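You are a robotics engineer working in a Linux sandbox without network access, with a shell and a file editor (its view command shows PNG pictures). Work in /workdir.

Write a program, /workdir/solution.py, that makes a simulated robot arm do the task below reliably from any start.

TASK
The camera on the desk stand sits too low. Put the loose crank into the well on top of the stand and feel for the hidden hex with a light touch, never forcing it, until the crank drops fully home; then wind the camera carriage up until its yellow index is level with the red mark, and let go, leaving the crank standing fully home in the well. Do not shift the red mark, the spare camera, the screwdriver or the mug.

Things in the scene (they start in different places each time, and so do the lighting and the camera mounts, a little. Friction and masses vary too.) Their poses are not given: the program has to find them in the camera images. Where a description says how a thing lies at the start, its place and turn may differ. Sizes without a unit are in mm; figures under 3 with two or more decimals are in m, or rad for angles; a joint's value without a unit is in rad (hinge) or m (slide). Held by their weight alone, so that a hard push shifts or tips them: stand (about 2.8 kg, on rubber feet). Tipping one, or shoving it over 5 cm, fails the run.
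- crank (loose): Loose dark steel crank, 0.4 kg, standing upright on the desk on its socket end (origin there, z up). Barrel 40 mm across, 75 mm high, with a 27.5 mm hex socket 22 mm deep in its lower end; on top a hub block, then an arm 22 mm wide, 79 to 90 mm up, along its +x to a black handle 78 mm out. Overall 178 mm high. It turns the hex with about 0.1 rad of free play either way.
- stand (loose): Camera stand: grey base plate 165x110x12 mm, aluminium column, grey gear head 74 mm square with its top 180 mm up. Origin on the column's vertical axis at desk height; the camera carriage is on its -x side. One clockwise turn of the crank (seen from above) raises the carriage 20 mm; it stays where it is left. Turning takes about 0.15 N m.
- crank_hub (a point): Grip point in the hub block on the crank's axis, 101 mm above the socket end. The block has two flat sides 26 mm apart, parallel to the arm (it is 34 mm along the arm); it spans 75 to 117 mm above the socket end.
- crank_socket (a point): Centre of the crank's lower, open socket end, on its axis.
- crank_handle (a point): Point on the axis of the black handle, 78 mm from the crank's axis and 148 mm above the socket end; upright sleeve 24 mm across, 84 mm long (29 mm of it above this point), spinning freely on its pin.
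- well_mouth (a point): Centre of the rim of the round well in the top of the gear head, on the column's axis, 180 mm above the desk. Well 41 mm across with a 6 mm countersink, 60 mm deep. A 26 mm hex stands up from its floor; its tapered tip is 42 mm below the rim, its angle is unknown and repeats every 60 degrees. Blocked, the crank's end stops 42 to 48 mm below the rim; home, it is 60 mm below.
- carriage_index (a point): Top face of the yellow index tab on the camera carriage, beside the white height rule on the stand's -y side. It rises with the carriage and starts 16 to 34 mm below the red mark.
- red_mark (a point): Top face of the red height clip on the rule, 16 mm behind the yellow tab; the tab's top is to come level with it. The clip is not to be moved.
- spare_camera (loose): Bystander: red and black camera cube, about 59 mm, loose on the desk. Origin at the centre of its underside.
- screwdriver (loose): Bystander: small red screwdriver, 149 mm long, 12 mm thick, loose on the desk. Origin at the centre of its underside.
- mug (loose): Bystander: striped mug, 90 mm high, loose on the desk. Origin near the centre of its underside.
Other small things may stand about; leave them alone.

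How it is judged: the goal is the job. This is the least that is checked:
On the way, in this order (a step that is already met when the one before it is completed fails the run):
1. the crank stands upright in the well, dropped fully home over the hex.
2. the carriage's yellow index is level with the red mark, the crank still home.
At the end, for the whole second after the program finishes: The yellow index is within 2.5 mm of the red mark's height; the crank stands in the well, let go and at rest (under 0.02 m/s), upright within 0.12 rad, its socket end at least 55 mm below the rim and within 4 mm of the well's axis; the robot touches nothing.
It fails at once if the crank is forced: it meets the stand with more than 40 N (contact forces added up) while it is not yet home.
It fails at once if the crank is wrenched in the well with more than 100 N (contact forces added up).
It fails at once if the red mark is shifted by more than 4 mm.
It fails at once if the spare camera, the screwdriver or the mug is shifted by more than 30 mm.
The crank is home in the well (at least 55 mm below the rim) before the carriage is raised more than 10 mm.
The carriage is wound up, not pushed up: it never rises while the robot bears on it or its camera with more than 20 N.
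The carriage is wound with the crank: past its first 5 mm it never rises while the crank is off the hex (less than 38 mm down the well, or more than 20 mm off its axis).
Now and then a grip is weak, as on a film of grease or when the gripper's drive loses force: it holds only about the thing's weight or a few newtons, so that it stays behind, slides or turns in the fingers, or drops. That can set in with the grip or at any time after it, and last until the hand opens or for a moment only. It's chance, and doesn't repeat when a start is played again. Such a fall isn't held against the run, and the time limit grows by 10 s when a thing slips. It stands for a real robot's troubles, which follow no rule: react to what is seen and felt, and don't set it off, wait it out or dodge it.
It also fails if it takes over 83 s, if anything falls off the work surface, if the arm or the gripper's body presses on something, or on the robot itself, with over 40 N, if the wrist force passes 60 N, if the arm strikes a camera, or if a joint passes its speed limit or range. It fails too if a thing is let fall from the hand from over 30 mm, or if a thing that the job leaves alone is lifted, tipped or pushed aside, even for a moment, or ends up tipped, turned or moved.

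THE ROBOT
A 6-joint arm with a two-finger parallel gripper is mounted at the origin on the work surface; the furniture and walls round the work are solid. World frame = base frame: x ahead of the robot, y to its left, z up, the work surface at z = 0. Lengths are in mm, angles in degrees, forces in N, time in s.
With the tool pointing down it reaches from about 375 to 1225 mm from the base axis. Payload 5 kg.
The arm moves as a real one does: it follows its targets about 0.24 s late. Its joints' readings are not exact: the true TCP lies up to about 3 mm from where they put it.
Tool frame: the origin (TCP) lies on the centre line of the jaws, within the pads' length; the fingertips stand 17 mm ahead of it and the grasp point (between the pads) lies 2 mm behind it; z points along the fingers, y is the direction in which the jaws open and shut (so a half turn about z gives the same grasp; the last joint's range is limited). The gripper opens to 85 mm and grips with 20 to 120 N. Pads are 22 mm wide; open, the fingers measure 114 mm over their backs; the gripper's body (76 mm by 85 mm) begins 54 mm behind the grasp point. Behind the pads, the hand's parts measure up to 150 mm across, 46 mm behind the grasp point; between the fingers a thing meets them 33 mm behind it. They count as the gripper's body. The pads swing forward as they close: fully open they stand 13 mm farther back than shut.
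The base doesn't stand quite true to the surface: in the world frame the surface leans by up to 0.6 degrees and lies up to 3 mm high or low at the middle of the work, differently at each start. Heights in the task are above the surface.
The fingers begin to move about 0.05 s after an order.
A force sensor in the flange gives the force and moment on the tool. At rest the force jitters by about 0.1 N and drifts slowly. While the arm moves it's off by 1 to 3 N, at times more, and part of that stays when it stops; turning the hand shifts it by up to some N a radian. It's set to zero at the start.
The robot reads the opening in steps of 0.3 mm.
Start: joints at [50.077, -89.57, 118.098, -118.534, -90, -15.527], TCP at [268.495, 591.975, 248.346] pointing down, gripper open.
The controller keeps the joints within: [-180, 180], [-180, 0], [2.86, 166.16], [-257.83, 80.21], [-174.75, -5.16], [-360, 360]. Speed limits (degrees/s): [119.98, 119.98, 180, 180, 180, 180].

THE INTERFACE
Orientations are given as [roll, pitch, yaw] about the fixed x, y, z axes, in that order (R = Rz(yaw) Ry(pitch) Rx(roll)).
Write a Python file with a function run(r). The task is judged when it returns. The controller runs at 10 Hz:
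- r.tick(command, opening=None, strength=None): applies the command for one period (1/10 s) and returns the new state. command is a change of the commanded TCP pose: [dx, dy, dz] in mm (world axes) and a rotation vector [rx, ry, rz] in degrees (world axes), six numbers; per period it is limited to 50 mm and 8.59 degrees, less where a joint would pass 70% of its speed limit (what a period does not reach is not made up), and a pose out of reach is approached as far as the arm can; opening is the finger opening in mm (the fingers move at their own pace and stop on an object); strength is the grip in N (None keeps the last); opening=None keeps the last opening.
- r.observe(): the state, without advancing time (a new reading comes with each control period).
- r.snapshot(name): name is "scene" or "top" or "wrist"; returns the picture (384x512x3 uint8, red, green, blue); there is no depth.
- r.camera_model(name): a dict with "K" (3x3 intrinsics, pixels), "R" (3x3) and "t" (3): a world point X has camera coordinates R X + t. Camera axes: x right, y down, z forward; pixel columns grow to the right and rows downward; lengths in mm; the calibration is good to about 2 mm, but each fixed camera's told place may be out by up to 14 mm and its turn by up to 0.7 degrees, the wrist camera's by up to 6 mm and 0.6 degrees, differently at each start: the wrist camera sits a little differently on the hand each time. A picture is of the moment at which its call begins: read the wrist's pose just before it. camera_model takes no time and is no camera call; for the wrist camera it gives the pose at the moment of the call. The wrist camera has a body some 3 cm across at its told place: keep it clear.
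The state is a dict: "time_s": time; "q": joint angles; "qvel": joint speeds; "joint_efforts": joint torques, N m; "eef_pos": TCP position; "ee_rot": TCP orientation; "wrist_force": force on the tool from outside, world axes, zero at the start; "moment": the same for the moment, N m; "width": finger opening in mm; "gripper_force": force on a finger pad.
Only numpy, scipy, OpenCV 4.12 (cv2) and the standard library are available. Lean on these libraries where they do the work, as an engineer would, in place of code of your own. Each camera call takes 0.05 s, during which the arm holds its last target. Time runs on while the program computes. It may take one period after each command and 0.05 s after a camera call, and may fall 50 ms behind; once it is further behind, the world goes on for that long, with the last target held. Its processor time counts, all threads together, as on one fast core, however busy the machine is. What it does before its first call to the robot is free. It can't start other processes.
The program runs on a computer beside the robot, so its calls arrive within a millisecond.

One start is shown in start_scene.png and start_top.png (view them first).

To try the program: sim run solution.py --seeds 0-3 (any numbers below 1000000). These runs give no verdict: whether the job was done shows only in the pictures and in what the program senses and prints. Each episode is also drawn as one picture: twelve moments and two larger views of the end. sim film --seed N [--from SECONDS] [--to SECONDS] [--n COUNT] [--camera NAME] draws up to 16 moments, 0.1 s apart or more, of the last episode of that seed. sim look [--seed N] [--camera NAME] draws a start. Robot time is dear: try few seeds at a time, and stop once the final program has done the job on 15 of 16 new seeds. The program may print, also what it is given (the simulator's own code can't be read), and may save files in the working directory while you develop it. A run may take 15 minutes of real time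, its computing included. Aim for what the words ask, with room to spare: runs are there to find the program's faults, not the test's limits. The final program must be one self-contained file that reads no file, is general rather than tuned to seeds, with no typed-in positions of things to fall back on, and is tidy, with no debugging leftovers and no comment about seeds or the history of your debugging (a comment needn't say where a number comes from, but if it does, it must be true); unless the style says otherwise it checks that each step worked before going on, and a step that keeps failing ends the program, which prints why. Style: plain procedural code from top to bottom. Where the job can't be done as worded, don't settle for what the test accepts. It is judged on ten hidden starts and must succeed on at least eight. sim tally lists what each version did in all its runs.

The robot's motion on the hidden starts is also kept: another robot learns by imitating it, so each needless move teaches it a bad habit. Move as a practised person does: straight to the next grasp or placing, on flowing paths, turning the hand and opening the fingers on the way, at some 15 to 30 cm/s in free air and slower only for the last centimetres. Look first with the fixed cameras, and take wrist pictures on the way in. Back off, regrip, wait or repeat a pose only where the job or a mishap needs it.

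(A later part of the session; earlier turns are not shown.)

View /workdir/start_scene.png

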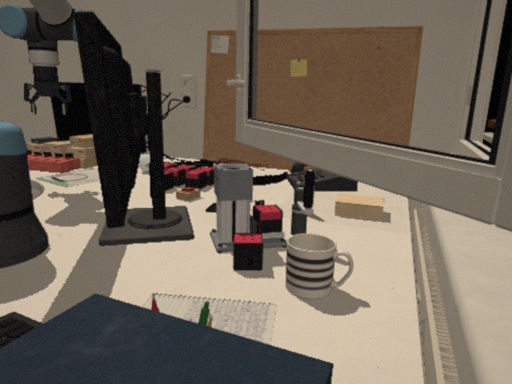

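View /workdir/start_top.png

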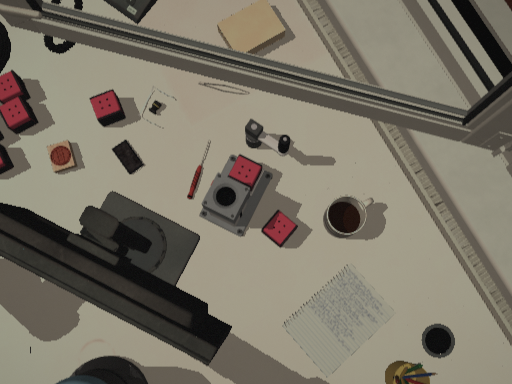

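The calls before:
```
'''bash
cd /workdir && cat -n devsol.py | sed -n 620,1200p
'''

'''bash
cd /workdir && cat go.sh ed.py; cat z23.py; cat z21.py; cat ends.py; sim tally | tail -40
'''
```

```text
   620	
   621	def needed_rise(world, rule_pictures):
   622	    stand, rises = world["stand"], []
   623	    for image, camera in rule_pictures:
   624	        tab, clip = read_rule(image, seen_from(remounted(camera, world["mount"]), turn_z(stand[3]), stand[:3]))
   625	        print("%.1f" % (clip - tab), end=" ")  # DEV
   626	        if 13 < clip - tab < 37:
   627	            rises.append(clip - tab)
   628	    agreeing = [rise for rise in rises if abs(rise - np.median(rises)) < 1]
   629	    if len(agreeing) < 2:
   630	        give_up("the yellow index and the red mark could not be read")
   631	    return np.mean(agreeing)
   632	
   633	
   634	def carriage_height(r, stand):
   635	    """A measure of the carriage's height: that of the red-over-black edge on its camera, in the scene picture."""
   636	    image, camera = picture(r, "scene")
   637	    low, high = project(camera, place([(-75, 30, 60), (-75, 30, 110)], stand * [1, 1, 0, 1]))
   638	    red, green, blue = cv2.split(np.float32(image))
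   639	    red = cv2.blur(np.maximum(red - green - 2 * np.maximum(green - blue, 0), 0), (15, 1))
   640	    top, left = int(high[1]) - 6, int(low[0]) - 12
   641	    window = np.minimum(red[top:int(low[1]) + 12, left:left + 25], 35)
   642	    dark = cv2.blur(grey(image), (15, 1))[top + 4:int(low[1]) + 13, left:left + 25] < 85
   643	    row, column = np.unravel_index(((window[:-3] - window[3:]) * dark).argmax(), dark.shape)
   644	    steps = np.maximum(-np.diff(red[top + row - 1:top + row + 5, left + column]), 1e-3)
   645	    return (low[1] - top - row - np.average(np.arange(5), weights=steps**2)) * 50 / (low[1] - high[1])
   646	
   647	
   648	# ---------------------------------------------------------------- moving and feeling
   649	
   650	def hand_now(arm):
   651	    """The measured hand pose."""
   652	    axes = Rotation.from_euler("xyz", arm["state"]["ee_rot"], degrees=True).as_matrix() * [1, -1, -1]
   653	    yaw, roll, tilt = Rotation.from_matrix(axes).as_euler("ZXY", degrees=True)
   654	    return np.array([*arm["state"]["eef_pos"], nearest_turn(yaw, arm["pose"][3]), roll, tilt])
   655	
   656	
   657	def command(r, arm, pose, **gripper):
   658	    """Command a hand pose for one period."""
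   659	    twist = Rotation.from_matrix(hand_axes(pose) @ hand_axes(arm["pose"]).T).as_rotvec(degrees=True)
   660	    arm["state"] = r.tick([*(pose[:3] - arm["pose"][:3]), *twist], **gripper)
   661	    arm["pose"] = pose
   662	
   663	
   664	def glide(r, arm, goal, speed=FAST, stop=False, **gripper):
   665	    """One period of a smoothed straight move; True once its lead point (with stop: the hand) is at the goal."""
   666	    left = goal - arm["trail"][-1]
   667	    periods = max(np.linalg.norm(left[:3]) / speed, np.linalg.norm(left[3:]) / TURN, 1)
   668	    arm["trail"] = arm["trail"][1:] + [arm["trail"][-1] + left / periods]
   669	    command(r, arm, SMOOTHING @ arm["trail"], **gripper)
   670	    if arm["state"]["width"] > GRIP_OPENING - 2:
   671	        arm["idle"].append((hand_axes(hand_now(arm)), wrench_of(arm["state"])))
   672	    if stop:
   673	        return np.abs(arm["pose"] - goal).max() < 0.2 and np.abs(hand_now(arm) - goal).max() < 2.5
   674	    return periods == 1
   675	
   676	
   677	def steer(r, arm, pose, **gripper):
   678	    """One period of unsmoothed motion, from which a later glide starts."""
   679	    arm["trail"] = [pose] * len(SMOOTHING)
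   680	    command(r, arm, pose, **gripper)
   681	
   682	
   683	def wrench_of(state):
   684	    return np.concatenate([state["wrist_force"], state["moment"]])
   685	
   686	
   687	def sensor_terms(axes):
   688	    """The idle wrench is linear in these: force and moment offsets that turn with the hand, and its own weight."""
   689	    none = np.zeros((3, 3))
   690	    return np.block([[axes, none, none], [none, axes, np.cross(axes.T, UP).T]])
   691	
   692	
   693	def calibrate_sensor(arm):
   694	    terms = np.array([sensor_terms(axes) for axes, _ in arm["idle"]])
   695	    wrenches = np.array([wrench for _, wrench in arm["idle"]])
   696	    terms, wrenches = (terms - terms.mean(0)).reshape(-1, 9), (wrenches - wrenches.mean(0)).ravel()
   697	    arm["sensor"] = np.linalg.solve(terms.T @ terms + 0.02 * np.eye(9), terms.T @ wrenches)
   698	
   699	
   700	def raw_load(arm, grip=None):
   701	    """The wrench less the sensor's idle reading and, if it is held, the crank's weight."""
   702	    axes = hand_axes(hand_now(arm))
   703	    load = wrench_of(arm["state"]) - sensor_terms(axes) @ arm["sensor"]
   704	    if grip is None:
   705	        return load
   706	    return load - np.concatenate([CRANK_WEIGHT, np.cross(lever_to(CRANK_CENTRE, axes, grip), CRANK_WEIGHT)])
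   707	
   708	
   709	def lever_to(point, axes, grip):
   710	    """From the wrist centre, which the moments refer to, to a point of the held crank, in m."""
   711	    return axes @ (hand_axes(grip).T @ (point - grip[:3]) + WRIST_TO_TCP * UP) / 1000
   712	
   713	
   714	def socket_load(arm, grip):
   715	    """Force on the crank's socket end and torque about its axis; the sideways force comes from the quieter moments."""
   716	    load = raw_load(arm, grip) - arm["tare"]
   717	    x, y, z = lever_to(np.zeros(3), hand_axes(hand_now(arm)), grip)
   718	    force = np.array([(load[4] + x * load[2]) / z, (y * load[2] - load[3]) / z, load[2]])
   719	    return force, load[5] - (x * force[1] - y * force[0])
   720	
   721	
   722	def yield_to(force):
   723	    """The sideways step, per period, that gives way to this force."""
   724	    size = np.linalg.norm(force[:2])
   725	    return np.array([force[0], force[1], 0, 0]) * np.clip(0.04 * (size - 0.5), 0, 0.4) / max(size, 0.5)
   726	
   727	
   728	# ---------------------------------------------------------------- planning
   729	
   730	def rule_view(arm, stand):
   731	    """A hand pose that shows the rule as squarely as the sash allows."""
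   732	    poses = np.array([[*(place(MARKS, stand) + 130 * (heading(yaw) + UP)), yaw, 0, 22]
   733	                      for yaw in np.arange(min(stand[3] - 90, 94), 95, 4)])
   734	    return poses[np.minimum(clearance(arm, poses, stand), 30).argmax()]
   735	
   736	
   737	def choose_grip(arm, world, start):
   738	    """The most upright grip on the standing crank that leaves the arm room, the way up from it, and that room."""
   739	    grips = np.vstack([GRIPS, GRIPS])
   740	    grips[:, 3] = nearest_turn(world["crank"][3] + grips[:, 3], 170) - world["crank"][3]
   741	    hands = np.array([hand_for(world["crank"], grip) for grip in grips])
   742	    # The hand comes straight down or, if it has to get under the sash, along its fingers.
   743	    tools, slanted = hand_axes(hands)[:, :, 2], np.arange(len(grips)) >= len(GRIPS)
   744	    ways = np.where(slanted[:, None], tools / tools[:, 2:], UP)
   745	    above = hands + HOVER * np.pad(ways, ((0, 0), (0, 3)))
   746	    descent = np.linspace(above, hands, 6)
   747	    high = clearance(arm, [*np.linspace(start, above, 4)[2:], *descent[1:3]], world["stand"], WIDE_OPEN)
   748	    room = np.minimum(high.min(0), clearance(arm, descent[3:], world["stand"], GRIP_OPENING).min(0))
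   749	    lean = np.abs(grips[:, 5])
   750	    turning = np.abs(hands[:, 3] - start[3]) + np.maximum(200 - hands[:, 3], 0)    # now, and later for the winding
   751	    best = np.argmin(20 * (lean > 0) + 0.5 * lean + 25 * slanted + 0.05 * turning
   752	                     + 3 * np.maximum(16 - room, 0) + 12 * np.maximum(7 - room, 0))
   753	    print("grip", grips[best], ways[best], round(room[best]), hands[best])  # DEV
   754	    return grips[best], ways[best], room[best]
   755	
   756	
   757	def seated_hands(stand, grip, yaws):
   758	    return [hand_for(np.append(stand[:3] + (RIM - WELL_DEPTH) * UP, yaw), grip) for yaw in yaws]
   759	
   760	
   761	def can_wind(arm, stand, grip):
   762	    """Whether this grip is central and upright enough, and leaves the arm the room, to turn the crank right round."""
   763	    if abs(grip[5]) > 11 or np.hypot(*grip[:2]) > 5 or abs(grip[2] - GRIPS[0, 2]) > 9:
   764	        return False
   765	    return abs(grip[5]) < 1.5 or clearance(arm, seated_hands(stand, grip, range(0, 360, 20)), stand).min() > 18
   766	
   767	
   768	def wrist_range(stand, grip):
   769	    """The crank's least and greatest yaw in the well that the last joint allows with this grip."""
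   770	    return base_angle(stand[:3]) - grip[3] + np.array([-1, 1]) * (WRIST_LIMIT - 0.7 * abs(grip[5]))
   771	
   772	
   773	def sash_range(stand, yaw):
   774	    """The crank's least and greatest yaw in the well, around this one, that keep its handle off the sash."""
   775	    space = SASH_DISTANCE - heading(SASH_AZIMUTH) @ stand[:3] - HANDLE_ROOM
   776	    if space >= HANDLE_OUT:
   777	        return -np.inf, np.inf
   778	    away, half = nearest_turn(SASH_AZIMUTH + 180, yaw), 180 - np.degrees(np.arccos(space / HANDLE_OUT))
   779	    return away - half, away + half
   780	
   781	
   782	def carry_route(world, yaw):
   783	    """Crank poses from the desk to just above the well."""
   784	    start, mouth = raised(world["crank"], LIFT, world["way_up"]), world["stand"][:3] + RIM * UP
   785	    away = (start[:3] - mouth) * [1, 1, 0]
   786	    near = min(100 / np.linalg.norm(away), 1)
   787	    return np.array([start, [*(mouth + near * away + 35 * UP), yaw + 0.6 * near * (start[3] - yaw)],
   788	                     [*(mouth + 28 * UP), yaw], [*(mouth + 10 * UP), yaw]])
   789	
   790	
   791	def entry_yaw(arm, world, grip, turn):
   792	    """The crank's yaw at the well: one that leaves the last joint its travel, and the handle and the arm their room."""
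   793	    stand, start = world["stand"], world["crank"][3]
   794	    low, high = wrist_range(stand, grip)
   795	    yaws = np.arange(high - 330, high + 1, 10) if can_wind(arm, stand, grip) else np.arange(high - 370, high, 10)
   796	    yaws = np.append(yaws, np.clip(start, yaws[0], yaws[-1]))
   797	    least, most = np.array([sash_range(stand, yaw) for yaw in yaws]).T
   798	    cost = (0.1 * np.abs(yaws - start) + 30 * (yaws < min(low + turn + SEARCH, high - 10))
   799	            + 1000 * ((yaws - SEARCH < least) | (yaws > most)))
   800	    routes = np.array([carry_route(world, yaw) for yaw in yaws])
   801	    routes = np.concatenate([*np.linspace(routes[:, :2], routes[:, 1:3], 4), routes[:, 3:]], 1)
   802	    hands = [[hand_for(pose, grip) for pose in route] + seated_hands(stand, grip, np.linspace(yaw, yaw - SEARCH, 4))
   803	             for route, yaw in zip(routes, yaws)]
   804	    handles = (routes[..., :3] + HANDLE_OUT * heading(routes[..., 3])) @ heading(SASH_AZIMUTH)
   805	    room = np.minimum(clearance(arm, hands, stand).min(1), SASH_DISTANCE - handles.max(1) - 12)
   806	    cost += 3 * np.maximum(25 - room, 0) + 12 * np.maximum(10 - room, 0)
   807	    print("room", round(room[cost.argmin()]), end=" ")  # DEV
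   808	    print("entry", round(yaws[cost.argmin()]), round(low + turn + SEARCH), round(start), can_wind(arm, stand, grip))  # DEV
   809	    return yaws[cost.argmin()]
   810	
   811	
   812	# ---------------------------------------------------------------- the steps of the job
   813	
   814	def travel(r, arm, waypoints, speed, **gripper):
   815	    """Glide through the waypoints and stop at the last."""
   816	    for number, waypoint in enumerate(waypoints, 1):
   817	        while not glide(r, arm, waypoint, speed, stop=number == len(waypoints), **gripper):
   818	            pass
   819	
   820	
   821	def fly_in(r, arm, world):
   822	    """Pass the monitor and the rule and cross the well towards the crank; returns the pictures of the rule."""
   823	    view, rule_pictures = rule_view(arm, world["stand"]), []
   824	    while not glide(r, arm, np.array([*WAY_IN, view[3], 0, 8])):
   825	        pass
   826	    backdrop = r.snapshot("wrist")
   827	    over_well = np.array([*(world["stand"][:3] + [-15, 20, 245]), view[3], 0, 0])
   828	    grip = choose_grip(arm, world, over_well)[0]
   829	    over_well[3] += np.clip(world["crank"][3] + grip[3] - view[3], 0, 70)
   830	    for goal, speed in ((view, FAST), (over_well, 22)):
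   831	        while not glide(r, arm, goal, speed):
   832	            camera = camera_of(r, "wrist")
   833	            marks, eye = place([MARKS], world["stand"]), eye_of(camera)
   834	            sightline = eye - marks[0]
   835	            if (np.linalg.norm(sightline) < 400 and np.hypot(*sightline[:2]) > 0.7 * sightline[2]
   836	                    and np.linalg.norm(eye - arm["eyes"].get("rule", 0)) > 22 and len(rule_pictures) < 5
   837	                    and unhidden(arm, world, project(camera, marks), 8).all()):
   838	                arm["eyes"]["rule"] = eye
   839	                rule_pictures.append(picture(r, "wrist"))
   840	                if not views_of(world, "fingers"):
   841	                    sight(arm, world, "fingers", np.maximum(backdrop, rule_pictures[-1][0]), arm["camera"])
   842	            else:
   843	                look_at(r, arm, world, "stand", 35)
   844	    return rule_pictures
   845	
   846	
   847	def reach_for_crank(r, arm, world):
   848	    """Bring the open hand down over the hub, sighting well and crank on the way; returns the grip."""
   849	    grip, planned_at = None, None
   850	    while True:
   851	        if grip is None or (np.linalg.norm(world["crank"][:2] - planned_at) > 3 and hand_now(arm)[2] > 190):
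   852	            planned_at = world["crank"][:2]
   853	            grip, world["way_up"], room = choose_grip(arm, world, arm["trail"][-1])
   854	            hovering = True
   855	        goal, sighted = hand_for(world["crank"], grip), views_of(world, "stand") and views_of(world, "crank")
   856	        if room < (NO_ROOM if sighted and not hovering else NO_ROOM - 15):
   857	            give_up("the arm has no room to grip the crank")
   858	        if hovering:
   859	            hovering = not glide(r, arm, raised(goal, HOVER, world["way_up"]), 24)
   860	        elif not sighted:
   861	            if glide(r, arm, raised(goal, HOVER - 25, world["way_up"]), 10, stop=True):
   862	                give_up("the wrist camera does not find the well or the upright crank")
   863	        elif glide(r, arm, goal, 15, stop=True, opening=GRIP_OPENING if hand_now(arm)[2] < goal[2] + 85 else WIDE_OPEN):
   864	            look_at(r, arm, world, "crank", 25)
   865	            return grip_on(world["crank"], arm["pose"]) * [1, 0, 1, 0, 0, 0] + grip * [0, 0, 0, 1, 1, 1]
   866	        if views_of(world, "stand") < 3 and look_at(r, arm, world, "stand", 30):
   867	            continue
   868	        if views_of(world, "stand") and hand_now(arm)[2] > goal[2] + 65:
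   869	            look_at(r, arm, world, "crank", 30 if views_of(world, "crank") else 5)
   870	
   871	
   872	def holds_firmly(arm):
   873	    return arm["state"]["gripper_force"] > 0.6 * GRIP_FORCE
< truncated lines 255-303 >
...   for leg, speed in enumerate((21, 27, 22, 8)):
   923	        for period in itertools.count():
   924	            if glide(r, arm, hand_for(route[leg], grip), speed, stop=leg == 3, strength=strength):
   925	                break
   926	            if fingers_moved(arm):
   927	                return None
   928	            if not holds_firmly(arm):
   929	                strength = FULL_FORCE
   930	            if period % 2:
   931	                continue
   932	            shade = grey(r.snapshot("wrist"))
   933	            seen = fit_grip(arm, world, shade, held, FIRM)
   934	            if leg == period == 0 and seen is not None:
   935	                held = seen
   936	            elif not agrees(seen, held):
   937	                if cap_in_place(arm, world, shade, held):
   938	                    print("UNCLEAR")  # DEV
   939	                    continue
   940	                print("SLIP")  # DEV
   941	                seen, strength = slipped_grip(arm, world, shade, held), FULL_FORCE
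   942	                if seen is None:
   943	                    continue
   944	                if crank_for(hand_now(arm), seen)[2] < world["crank"][2] + 5:
   945	                    return None
   946	                held, slips = seen, slips + 1
   947	                if slips == 1:
   948	                    grip, route = seen, carry_route(world, entry_yaw(arm, world, seen, turn))
   949	            if slips < 2:
   950	                grip = (grip + seen) / 2
   951	            else:
   952	                # The crank swings freely, so tilting the hand won't right it: just aim its socket end at the well.
   953	                grip = np.concatenate([hand_axes(grip) @ hand_axes(seen).T @ seen[:3], grip[3:]])
   954	    return grip
   955	
   956	
   957	def find_again(r, arm, world, grip):
   958	    """After losing the crank: its pose if it fell into the well, or None if it is to be sought where it stood."""
   959	    below = crank_for(hand_now(arm), grip)
   960	    if np.linalg.norm(below[:2] - world["stand"][:2]) < 30:
   961	        travel(r, arm, [arm["trail"][-1]], FAST, opening=GRIP_OPENING, strength=GRIP_FORCE)
   962	        crank = crank_in_well(r, arm, world, np.array([*world["stand"][:3], below[3] - 15]), 25)
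   963	        if crank is not None:
   964	            return crank
   965	    if np.linalg.norm(below[:2] - world["crank"][:2]) > 30:
   966	        give_up("the crank fell from the hand, and it can only be taken standing upright")
   967	    glide(r, arm, arm["trail"][-1], opening=WIDE_OPEN, strength=GRIP_FORCE)
   968	    world["sightings"] = [sighting for sighting in world["sightings"] if sighting[0][0, 0] != "crank"]
   969	    return None
   970	
   971	
   972	def feel_for_hex(r, arm, world, grip, crank):
   973	    """Lower the crank from this pose, and turn it under a light touch, until it meets the floor or stalls."""
   974	    stand, hanging, crank = world["stand"], [], crank.copy()
   975	    rim = stand[2] + RIM
   976	    lowest_yaw = max(crank[3] - SEARCH - 20, wrist_range(stand, grip)[0], sash_range(stand, crank[3])[0])
   977	    turning, drag, easing, stalled = 0.0, 0.0, 0, 0
   978	    for period in range(150):
   979	        _, _, height, yaw = crank_for(hand_now(arm), grip)
   980	        depth, aim = rim - height, rim - crank[2]
   981	        if depth < -1:
   982	            hanging.append(raw_load(arm, grip))
   983	            arm["tare"] = np.mean(hanging[-5:], 0)
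   984	        force, torque = socket_load(arm, grip)
   985	        on_hex = HEX_TIP - 6 < depth < HEX_TIP + 10
   986	        stalled = stalled + 1 if force[2] > 5 and not on_hex else 0
   987	        if (depth > WELL_DEPTH + 6 or stalled > (1 if depth > HOME else 45)
   988	                or (np.linalg.norm(force) > 18 and depth < MOUTH) or crank[3] <= lowest_yaw or fingers_moved(arm)):
   989	            break
   990	        if turning and torque - drag > 0.075:
   991	            # The socket has caught the hex and friction on the flats holds it up: ease back into the free play.
   992	            crank[3], easing = yaw + 4, 8
   993	            print("EASE")  # DEV
   994	        drag, easing = drag + 0.15 * (torque - drag), max(easing - 1, 0)
   995	        if easing or force[2] < 1.8 or not on_hex:
   996	            turning = 0.0
   997	        elif force[2] > 2.5:
   998	            turning = 2.0
   999	        # Slow through the countersink, onto the hex's tip and the floor, and while the crank is being centred.
  1000	        pace = np.interp(aim, [0, 2, 7, 12, 33, 39, 47, 49, 53, 56], [2, 1.4, 1.4, 4, 4, 0.8, 0.8, 2, 2, 0.8])
  1001	        pace *= np.clip(1.5 - np.linalg.norm(force[:2]) / 4, 0.15, 1)
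  1002	        crank += yield_to(force) - [0, 0, pace, turning]
  1003	        if force[2] > (1.8 if on_hex else 3.5):
  1004	            crank[2] = max(crank[2], height - ((TOUCH if on_hex else 8) - force[2]) / STIFFNESS)
  1005	        print("  seat %.2f d %.1f aim %.1f" % (arm["state"]["time_s"], depth, aim), force, round(torque, 2), crank)  # DEV
  1006	        steer(r, arm, hand_for(crank, grip))
  1007	        # A crank that slid in the fingers would meet the hex early, or drop home unfelt and wind the carriage.
  1008	        if period % 4 == 3 and not still_held(r, arm, world, grip):
  1009	            print("MOVED IN HAND")  # DEV
  1010	            break
  1011	    return crank
  1012	
  1013	
  1014	def let_go(r, arm, world, crank):
  1015	    """Open the hand; returns the pose in which the crank is seen to stand in the well."""
  1016	    lag = 50 if fingers_moved(arm) else 0
  1017	    open_hand(r, arm)
  1018	    crank = crank_in_well(r, arm, world, crank, lag)
  1019	    if crank is None:
  1020	        give_up("the crank is not to be seen in the well")
  1021	    print("let go %.1f" % arm["state"]["time_s"], crank - world["stand"] * [1, 1, 1, 0])  # DEV
  1022	    return crank
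  1023	
  1024	
  1025	def take_hub(r, arm, world, crank, turn):
  1026	    """Take the crank in the well with an upright hand that has travel for this turn; returns the grip."""
  1027	    def shortfall(grip):
  1028	        low, high = wrist_range(world["stand"], grip)
  1029	        return crank[3] > high, max(low - least, 0) + max(most - high, 0), abs(crank[3] + grip[3] - arm["pose"][3])
  1030	
  1031	    least, most = sash_range(world["stand"], crank[3])
  1032	    if crank[3] - turn > least:
  1033	        least, most = crank[3] - turn, crank[3]
  1034	    grip = min((GRIPS[0] + [0, 0, 0, 180 * half_turns, 0, 0] for half_turns in range(-8, 9)), key=shortfall)
  1035	    goal, hand = hand_for(crank, grip), arm["pose"]
  1036	    if abs(goal[3] - hand[3]) > 15:
  1037	        straightened = np.array([*goal[:3], hand[3], 0, 0])
  1038	        travel(r, arm, [raised(hand, 65), raised(straightened, 75), raised(goal, 75), goal], 16)
  1039	    else:
  1040	        travel(r, arm, [goal], 15)
  1041	    steer(r, arm, goal)
  1042	    arm["tare"] = raw_load(arm)
  1043	    close_hand(r, arm)
  1044	    # On the hex's tip the crank leans, and has to be righted before it can drop.
  1045	    seen = None if is_home(world, crank) else grip_in_well(r, arm, world, crank)
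  1046	    return grip if seen is None else seen
  1047	
  1048	
  1049	def seat(r, arm, world, grip, crank, turn):
  1050	    """Get the crank home over the hex, taking it afresh if it slips; returns the grip and the crank's pose."""
  1051	    rim = world["stand"][2] + RIM
  1052	    for _ in range(4):
  1053	        if is_home(world, crank):
  1054	            return grip, crank
  1055	        crank = feel_for_hex(r, arm, world, grip, crank)
  1056	        if is_home(world, crank_for(hand_now(arm), grip)) and still_held(r, arm, world, grip):
  1057	            # The floor, as felt, gives the stand's height better than the pictures did.
  1058	            crank[2] = crank_for(hand_now(arm), grip)[2] + 0.6
  1059	            world["stand"][2] = crank[2] + WELL_DEPTH - RIM
  1060	            return grip, crank
  1061	        print("NOT HOME")  # DEV
  1062	        if crank[2] > rim - MOUTH and not fingers_moved(arm):
  1063	            # Caught in the well's mouth: draw the crank out and look how it sits in the fingers.
  1064	            travel(r, arm, [raised(arm["pose"], rim + 25 - crank[2])], 10, strength=FULL_FORCE)
  1065	            if not fingers_moved(arm):
  1066	                grip = slipped_grip(arm, world, grey(r.snapshot("wrist")), grip)
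  1067	                if grip is None:
  1068	                    give_up("the crank does not enter the well, and is not to be seen in the hand")
  1069	                crank = np.array([*world["stand"][:2], rim + 12, crank[3]])
  1070	                travel(r, arm, [hand_for(crank, grip)], 8)
  1071	                continue
  1072	        crank = let_go(r, arm, world, crank)
  1073	        grip = take_hub(r, arm, world, crank, turn + SEARCH)
  1074	    give_up("the crank does not drop home")
  1075	
  1076	
  1077	def wind(r, arm, grip, crank, yaw):
  1078	    """Turn the crank to this yaw, giving way to sideways force, unless it turns in the fingers; returns its pose."""
  1079	    grip, crank, pace, highest = grip.copy(), crank.copy(), 0.0, crank[2] + 2
  1080	    while abs(yaw - crank[3]) > 0.01 and not fingers_moved(arm):
  1081	        force, torque = socket_load(arm, grip)
  1082	        print("  wind %.2f %.0f" % (arm["state"]["time_s"], crank[3]), force, round(torque, 2), crank[:2], grip[:2], arm["state"]["width"])  # DEV
  1083	        if np.linalg.norm(force[:2]) > 25 or abs(force[2]) > 45 or abs(torque) > 1:
  1084	            steer(r, arm, hand_now(arm), opening=GRIP_OPENING)
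  1085	            give_up("the crank binds while it is wound")
  1086	        # An off-centre hand pushes one way in the world, an off-centre grip one way in the crank's frame.
  1087	        step, left = yield_to(force), yaw - crank[3]
  1088	        grip[:3] += 0.3 * turn_z(-crank[3]) @ step[:3]
  1089	        pace = min(pace + 1.5, TURN, abs(left), np.sqrt(3 * abs(left)))
  1090	        crank += 0.6 * step + [0, 0, np.clip(0.025 * (force[2] - 5), 0, highest - crank[2]), np.sign(left) * pace]
  1091	        steer(r, arm, hand_for(crank, grip))
  1092	    for _ in range(5):
  1093	        if abs(hand_now(arm)[3] - arm["pose"][3]) > 1.5:
  1094	            steer(r, arm, arm["pose"])
  1095	    return crank
  1096	
  1097	
  1098	def wind_to_mark(r, arm, world, grip, crank, turn):
  1099	    """Wind the seated crank clockwise by this turn, in as many strokes as it takes, and let go of it."""
  1100	    stand, goal = world["stand"], crank[3] - turn
  1101	    for _ in range(6):
  1102	        if can_wind(arm, stand, grip):
  1103	            (wrist_low, wrist_high), (sash_low, sash_high) = wrist_range(stand, grip), sash_range(stand, crank[3])
  1104	            crank = wind(r, arm, grip, crank, max(goal, wrist_low, sash_low))
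  1105	            if goal + LEVEL < crank[3] < sash_low + 1 and not fingers_moved(arm):
  1106	                # The sash is in the handle's way: lift off the hex, go back by whole flats, and seat again.
  1107	                flats = min(np.ceil((crank[3] - goal) / 60), (min(sash_high, wrist_high) - crank[3] - FREE_PLAY) // 60)
  1108	                lifted = crank + [0, 0, WELL_DEPTH - HEX_TIP + 8, 0]
  1109	                back = lifted + [0, 0, 0, 60 * flats + FREE_PLAY / 2]
  1110	                travel(r, arm, [hand_for(lifted, grip)], 5)
  1111	                back = wind(r, arm, grip, lifted, back[3])
  1112	                grip, seated = seat(r, arm, world, grip, back, crank[3] - goal)
  1113	                crank, goal = seated, goal + 60 * np.round((seated[3] - crank[3] - FREE_PLAY / 2) / 60)
  1114	                continue
  1115	        crank = let_go(r, arm, world, crank)
  1116	        if not is_home(world, crank):
  1117	            give_up("the crank is no longer home")
  1118	        if abs(crank[3] - goal) < LEVEL:
  1119	            return
  1120	        grip = take_hub(r, arm, world, crank, crank[3] - goal)
  1121	    give_up("the winding was interrupted too often")
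  1122	
  1123	
  1124	def do_job(r):
  1125	    state = r.observe()
  1126	    pose = np.array([*state["eef_pos"], state["ee_rot"][2], 0, 0])
  1127	    arm = {"state": state, "pose": pose, "trail": [pose] * len(SMOOTHING), "eyes": {}, "idle": [],
  1128	           "camera": seen_from(camera_of(r, "wrist"), hand_axes(pose), pose[:3])}
  1129	    top = picture(r, "top")
  1130	    world = {"stand": find_stand(*top), "crank": find_crank(*top), "mount": np.zeros(6), "sightings": []}
  1131	    if world["crank"] is None:
  1132	        give_up("there is no upright crank in the top picture")
  1133	    r.world, r.arm = world, arm  # DEV
  1134	
  1135	    rule_pictures = fly_in(r, arm, world)
  1136	    grip = reach_for_crank(r, arm, world)
  1137	    print(world["mount"], world["stand"], world["crank"], [int(views_of(world, n)) for n in EDGES], grip)  # DEV
  1138	    steer(r, arm, arm["pose"], opening=0, strength=GRIP_FORCE)      # the fingers close while the rule is read
  1139	    rise = needed_rise(world, rule_pictures)
  1140	    turn = rise * DEGREES_PER_MM + FREE_PLAY
  1141	    calibrate_sensor(arm)
  1142	    world["stand"][2] = (world["stand"][2] + world["crank"][2]) / 2     # both stand on the same desk
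  1143	    for retries in range(4):
  1144	        carried = carry(r, arm, world, grip, turn)
  1145	        if carried is not None:
  1146	            grip, crank = carried, crank_for(arm["pose"], carried)
  1147	            break
  1148	        print("LOST %.1f" % arm["state"]["time_s"])  # DEV
  1149	        crank = find_again(r, arm, world, grip)
  1150	        if crank is not None:
  1151	            grip = take_hub(r, arm, world, crank, turn + SEARCH)
  1152	            break
  1153	        if retries == 3:
  1154	            give_up("the crank keeps slipping from the hand")
  1155	        grip = reach_for_crank(r, arm, world)
  1156	
  1157	    start_height, start_yaw = carriage_height(r, world["stand"]), crank[3]
  1158	    grip, crank = seat(r, arm, world, grip, crank, turn)
  1159	    if start_yaw - crank[3] > SEARCH:
  1160	        # The search went on for more than a flat of the hex, so it may have wound the carriage already.
  1161	        turn -= DEGREES_PER_MM * max(carriage_height(r, world["stand"]) - start_height, 0)
  1162	    wind_to_mark(r, arm, world, grip, crank, turn)
  1163	    travel(r, arm, [raised(arm["pose"], 60)], 15)
  1164	    risen = carriage_height(r, world["stand"]) - start_height
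  1165	    print(f"The carriage had {rise:.1f} mm to go; the scene camera saw it rise {risen:.1f} mm.")
  1166	    if abs(risen - rise) > 3:
  1167	        give_up("the scene camera does not confirm the rise")
  1168	
  1169	
  1170	def run(r):
  1171	    try:
  1172	        do_job(r)
  1173	    except RuntimeError as failure:
  1174	        print("Stopped:", failure)
```

```text
#!/bin/bash
s=$1; shift; cat "$@" wrap.py | sed 's/heights - tab - 25/heights - tab - GAP[0]/' > dev.py
sim run dev.py --seeds $s > out.txt; awk '/^seed/{s=$2; sub(":","",s)} /KEY/{print "mv logs/k"$2".pkl logs/"s".pkl"}' out.txt | sh; grep -v -e KEY -e '^ *fit' -e 'crank score' -e '  seat' -e '  wind' -e drawn out.txt; cat out.txt >> all.txt
def sub(*pairs,f='solution.py'):
    s=open(f).read()
    for a,b in zip(pairs[::2],pairs[1::2]):
        assert s.count(a)==1,(s.count(a),a)
        s=s.replace(a,b)
    open(f,'w').write(s)
def cut(a,b,new,f='solution.py'):
    s=open(f).read();i=s.index(a);j=s.index(b,i) if b else len(s);open(f,'w').write(s[:i]+new+s[j:])
from rp import *
import io,contextlib,rp
arm=load(104)['arm'];R=np.load('R.npy');G0=GRIPS.copy()
def pl(x):
    w={'stand':x[:4],'crank':x[4:]};s=np.r_[w['stand'][:3]+[-15,20,245],60,0,0]
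    with contextlib.redirect_stdout(io.StringIO()): return choose_grip(arm,w,s)
rng=np.random.default_rng(0);X=[]
while len(X)<900:
    x=R[rng.integers(len(R))].copy();x[4:6]+=rng.normal(0,12,2);x[7]=rng.uniform(0,360)
    if np.hypot(*(x[4:6]-x[:2]))<105 or SASH_DISTANCE-heading(SASH_AZIMUTH)@(x[4:7]+78*heading(x[7]))<15: continue
    X.append(x)
X=np.array(X);bad=np.array([pl(x)[2]<5 for x in X]);print(bad.mean())
hi=lambda z:np.array([(0,0,z,0,0,-l) for l in range(0,51,2)]+[(-l**2/60,0,z,180,0,-l) for l in range(0,29,2) if z>104+.46*l],float)
cross=np.array([(0,0,113,s,0,-l) for s in(90,270) for l in range(45,61,3)],float)
src=open('devsol.py').read();a=src.index('def choose_grip');b=src.index('def seated_hands')
ro=lambda *rs:np.vstack([G0]+[G0+[0,0,0,0,s*r,0] for r in rs for s in(-1,1)])
for mode in('keep','unroll'):
  t=src[a:b].replace('25 * slanted','25 * slanted + 10*(grips[:,4]!=0)+3*abs(grips[:,4])')
  if mode=='unroll':t=t.replace('    descent =','    above[:,4]=0\n    descent =')
  exec(t,vars(rp));choose_grip=rp.choose_grip
  for n,G in dict(r6=ro(3,6),r10=ro(5,10),r14=ro(5,10,14)).items():
    rp.GRIPS=G;o=[pl(x) for x in X[bad]];r=np.array([a[2] for a in o]);print(mode,n,[(t,float(round((r<t).sum()/len(X),3))) for t in(5,0,-5,-10,-20)],[(pl(x)[0][3:].round().tolist(),round(pl(x)[2])) for x in R if round(x[4]) in(351,388,347,355)])
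  print('rolled share',np.mean([pl(x)[0][4]!=0 for x in X[:300]]))
from rp import *
src=open('devsol.py').read();a=src.index('def clearance');b=src.index('# ------',a)
exec(src[a:b].replace('def clearance','def cl2').replace('(np.sqrt(outside) - radii).min(0))','(np.sqrt(outside) - radii)[:,0])').replace('return np.min(gaps, 0).reshape(np.shape(poses)[:-1])','G=np.array(gaps);i=np.argsort(G.ravel())[:2];u=G[:4,:7];return [(int(j//G.shape[1]),int(j%G.shape[1]),round(G.ravel()[j])) for j in i],"upper",np.unravel_index(u.argmin(),u.shape)[1].item(),round(u.min()),np.degrees(lift).round(1),base_angle(wrist3).round(1)'))
if __name__=='__main__':
  for k in sys.argv[1:]:
    S=load(k);arm,w=S['arm'],S['world'];print(k,w['crank'])
    for c,s in S['log'][-3:]:
        arm['state']=s;h=hand_now(arm);print(' ',s['time_s'],h,np.array(s['q'])[:3],np.array(s['joint_efforts'])[:2],cl2(arm,[h],w['stand']))
import sys,glob,cv2,numpy as np,os
ims=[]
for s in sys.argv[1:]:
    f=max(glob.glob(f'pics/film_*_{s}.png'),key=os.path.getmtime);im=cv2.imread(f)
    b=np.hstack([im[675:,100:500],cv2.resize(im[450:675,900:1200][40:190,90:220],(390,450),interpolation=cv2.INTER_CUBIC)]);cv2.putText(b,s,(5,30),0,1,(0,200,0),2);ims.append(b)
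cv2.imwrite('pics/m.png',np.vstack([np.hstack(ims[i:i+2]) for i in range(0,len(ims),2)]))
versions 1-26: 76 runs
version 27, dev.py: 1 runs, on seeds 201; peak wrist force 12 N, highest fall 0 mm, largest shift of a thing to be left alone 0 mm
version 28, solution.py: 5 runs, on seeds 201,300-303; peak wrist force 26 N, highest fall 0 mm, largest shift of a thing to be left alone 0 mm
version 29, dev.py: 1 runs, on seeds 303; peak wrist force 26 N, highest fall 0 mm, largest shift of a thing to be left alone 0 mm
version 30, dev.py: 3 runs, on seeds 303-305; peak wrist force 20 N, highest fall 0 mm, largest shift of a thing to be left alone 0 mm
version 31, solution.py: 8 runs, on seeds 400-407; peak wrist force 22 N, highest fall 0 mm, largest shift of a thing to be left alone 0 mm
version 32, dev.py: 1 runs, on seeds 406; peak wrist force 22 N, highest fall 0 mm, largest shift of a thing to be left alone 0 mm
version 33, solution.py: 17 runs, on seeds 2,500-515; peak wrist force 74 N, highest fall 2 mm, largest shift of a thing to be left alone 0 mm
version 34, dev.py: 2 runs, on seeds 510-511; peak wrist force 74 N, highest fall 0 mm, largest shift of a thing to be left alone 0 mm
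version 35, dev.py: 2 runs, on seeds 201,511; peak wrist force 20 N, highest fall 0 mm, largest shift of a thing to be left alone 0 mm
version 36, dev.py: 1 runs, on seeds 510; peak wrist force 17 N, highest fall 0 mm, largest shift of a thing to be left alone 0 mm
version 37, solution.py as it stands: 6 runs, on seeds 600-605; peak wrist force 14 N, highest fall 0 mm, largest shift of a thing to be left alone 0 mm
version 38, dev.py: 3 runs, on seeds 601-603; peak wrist force 3 N, highest fall 0 mm, largest shift of a thing to be left alone 0 mm
```

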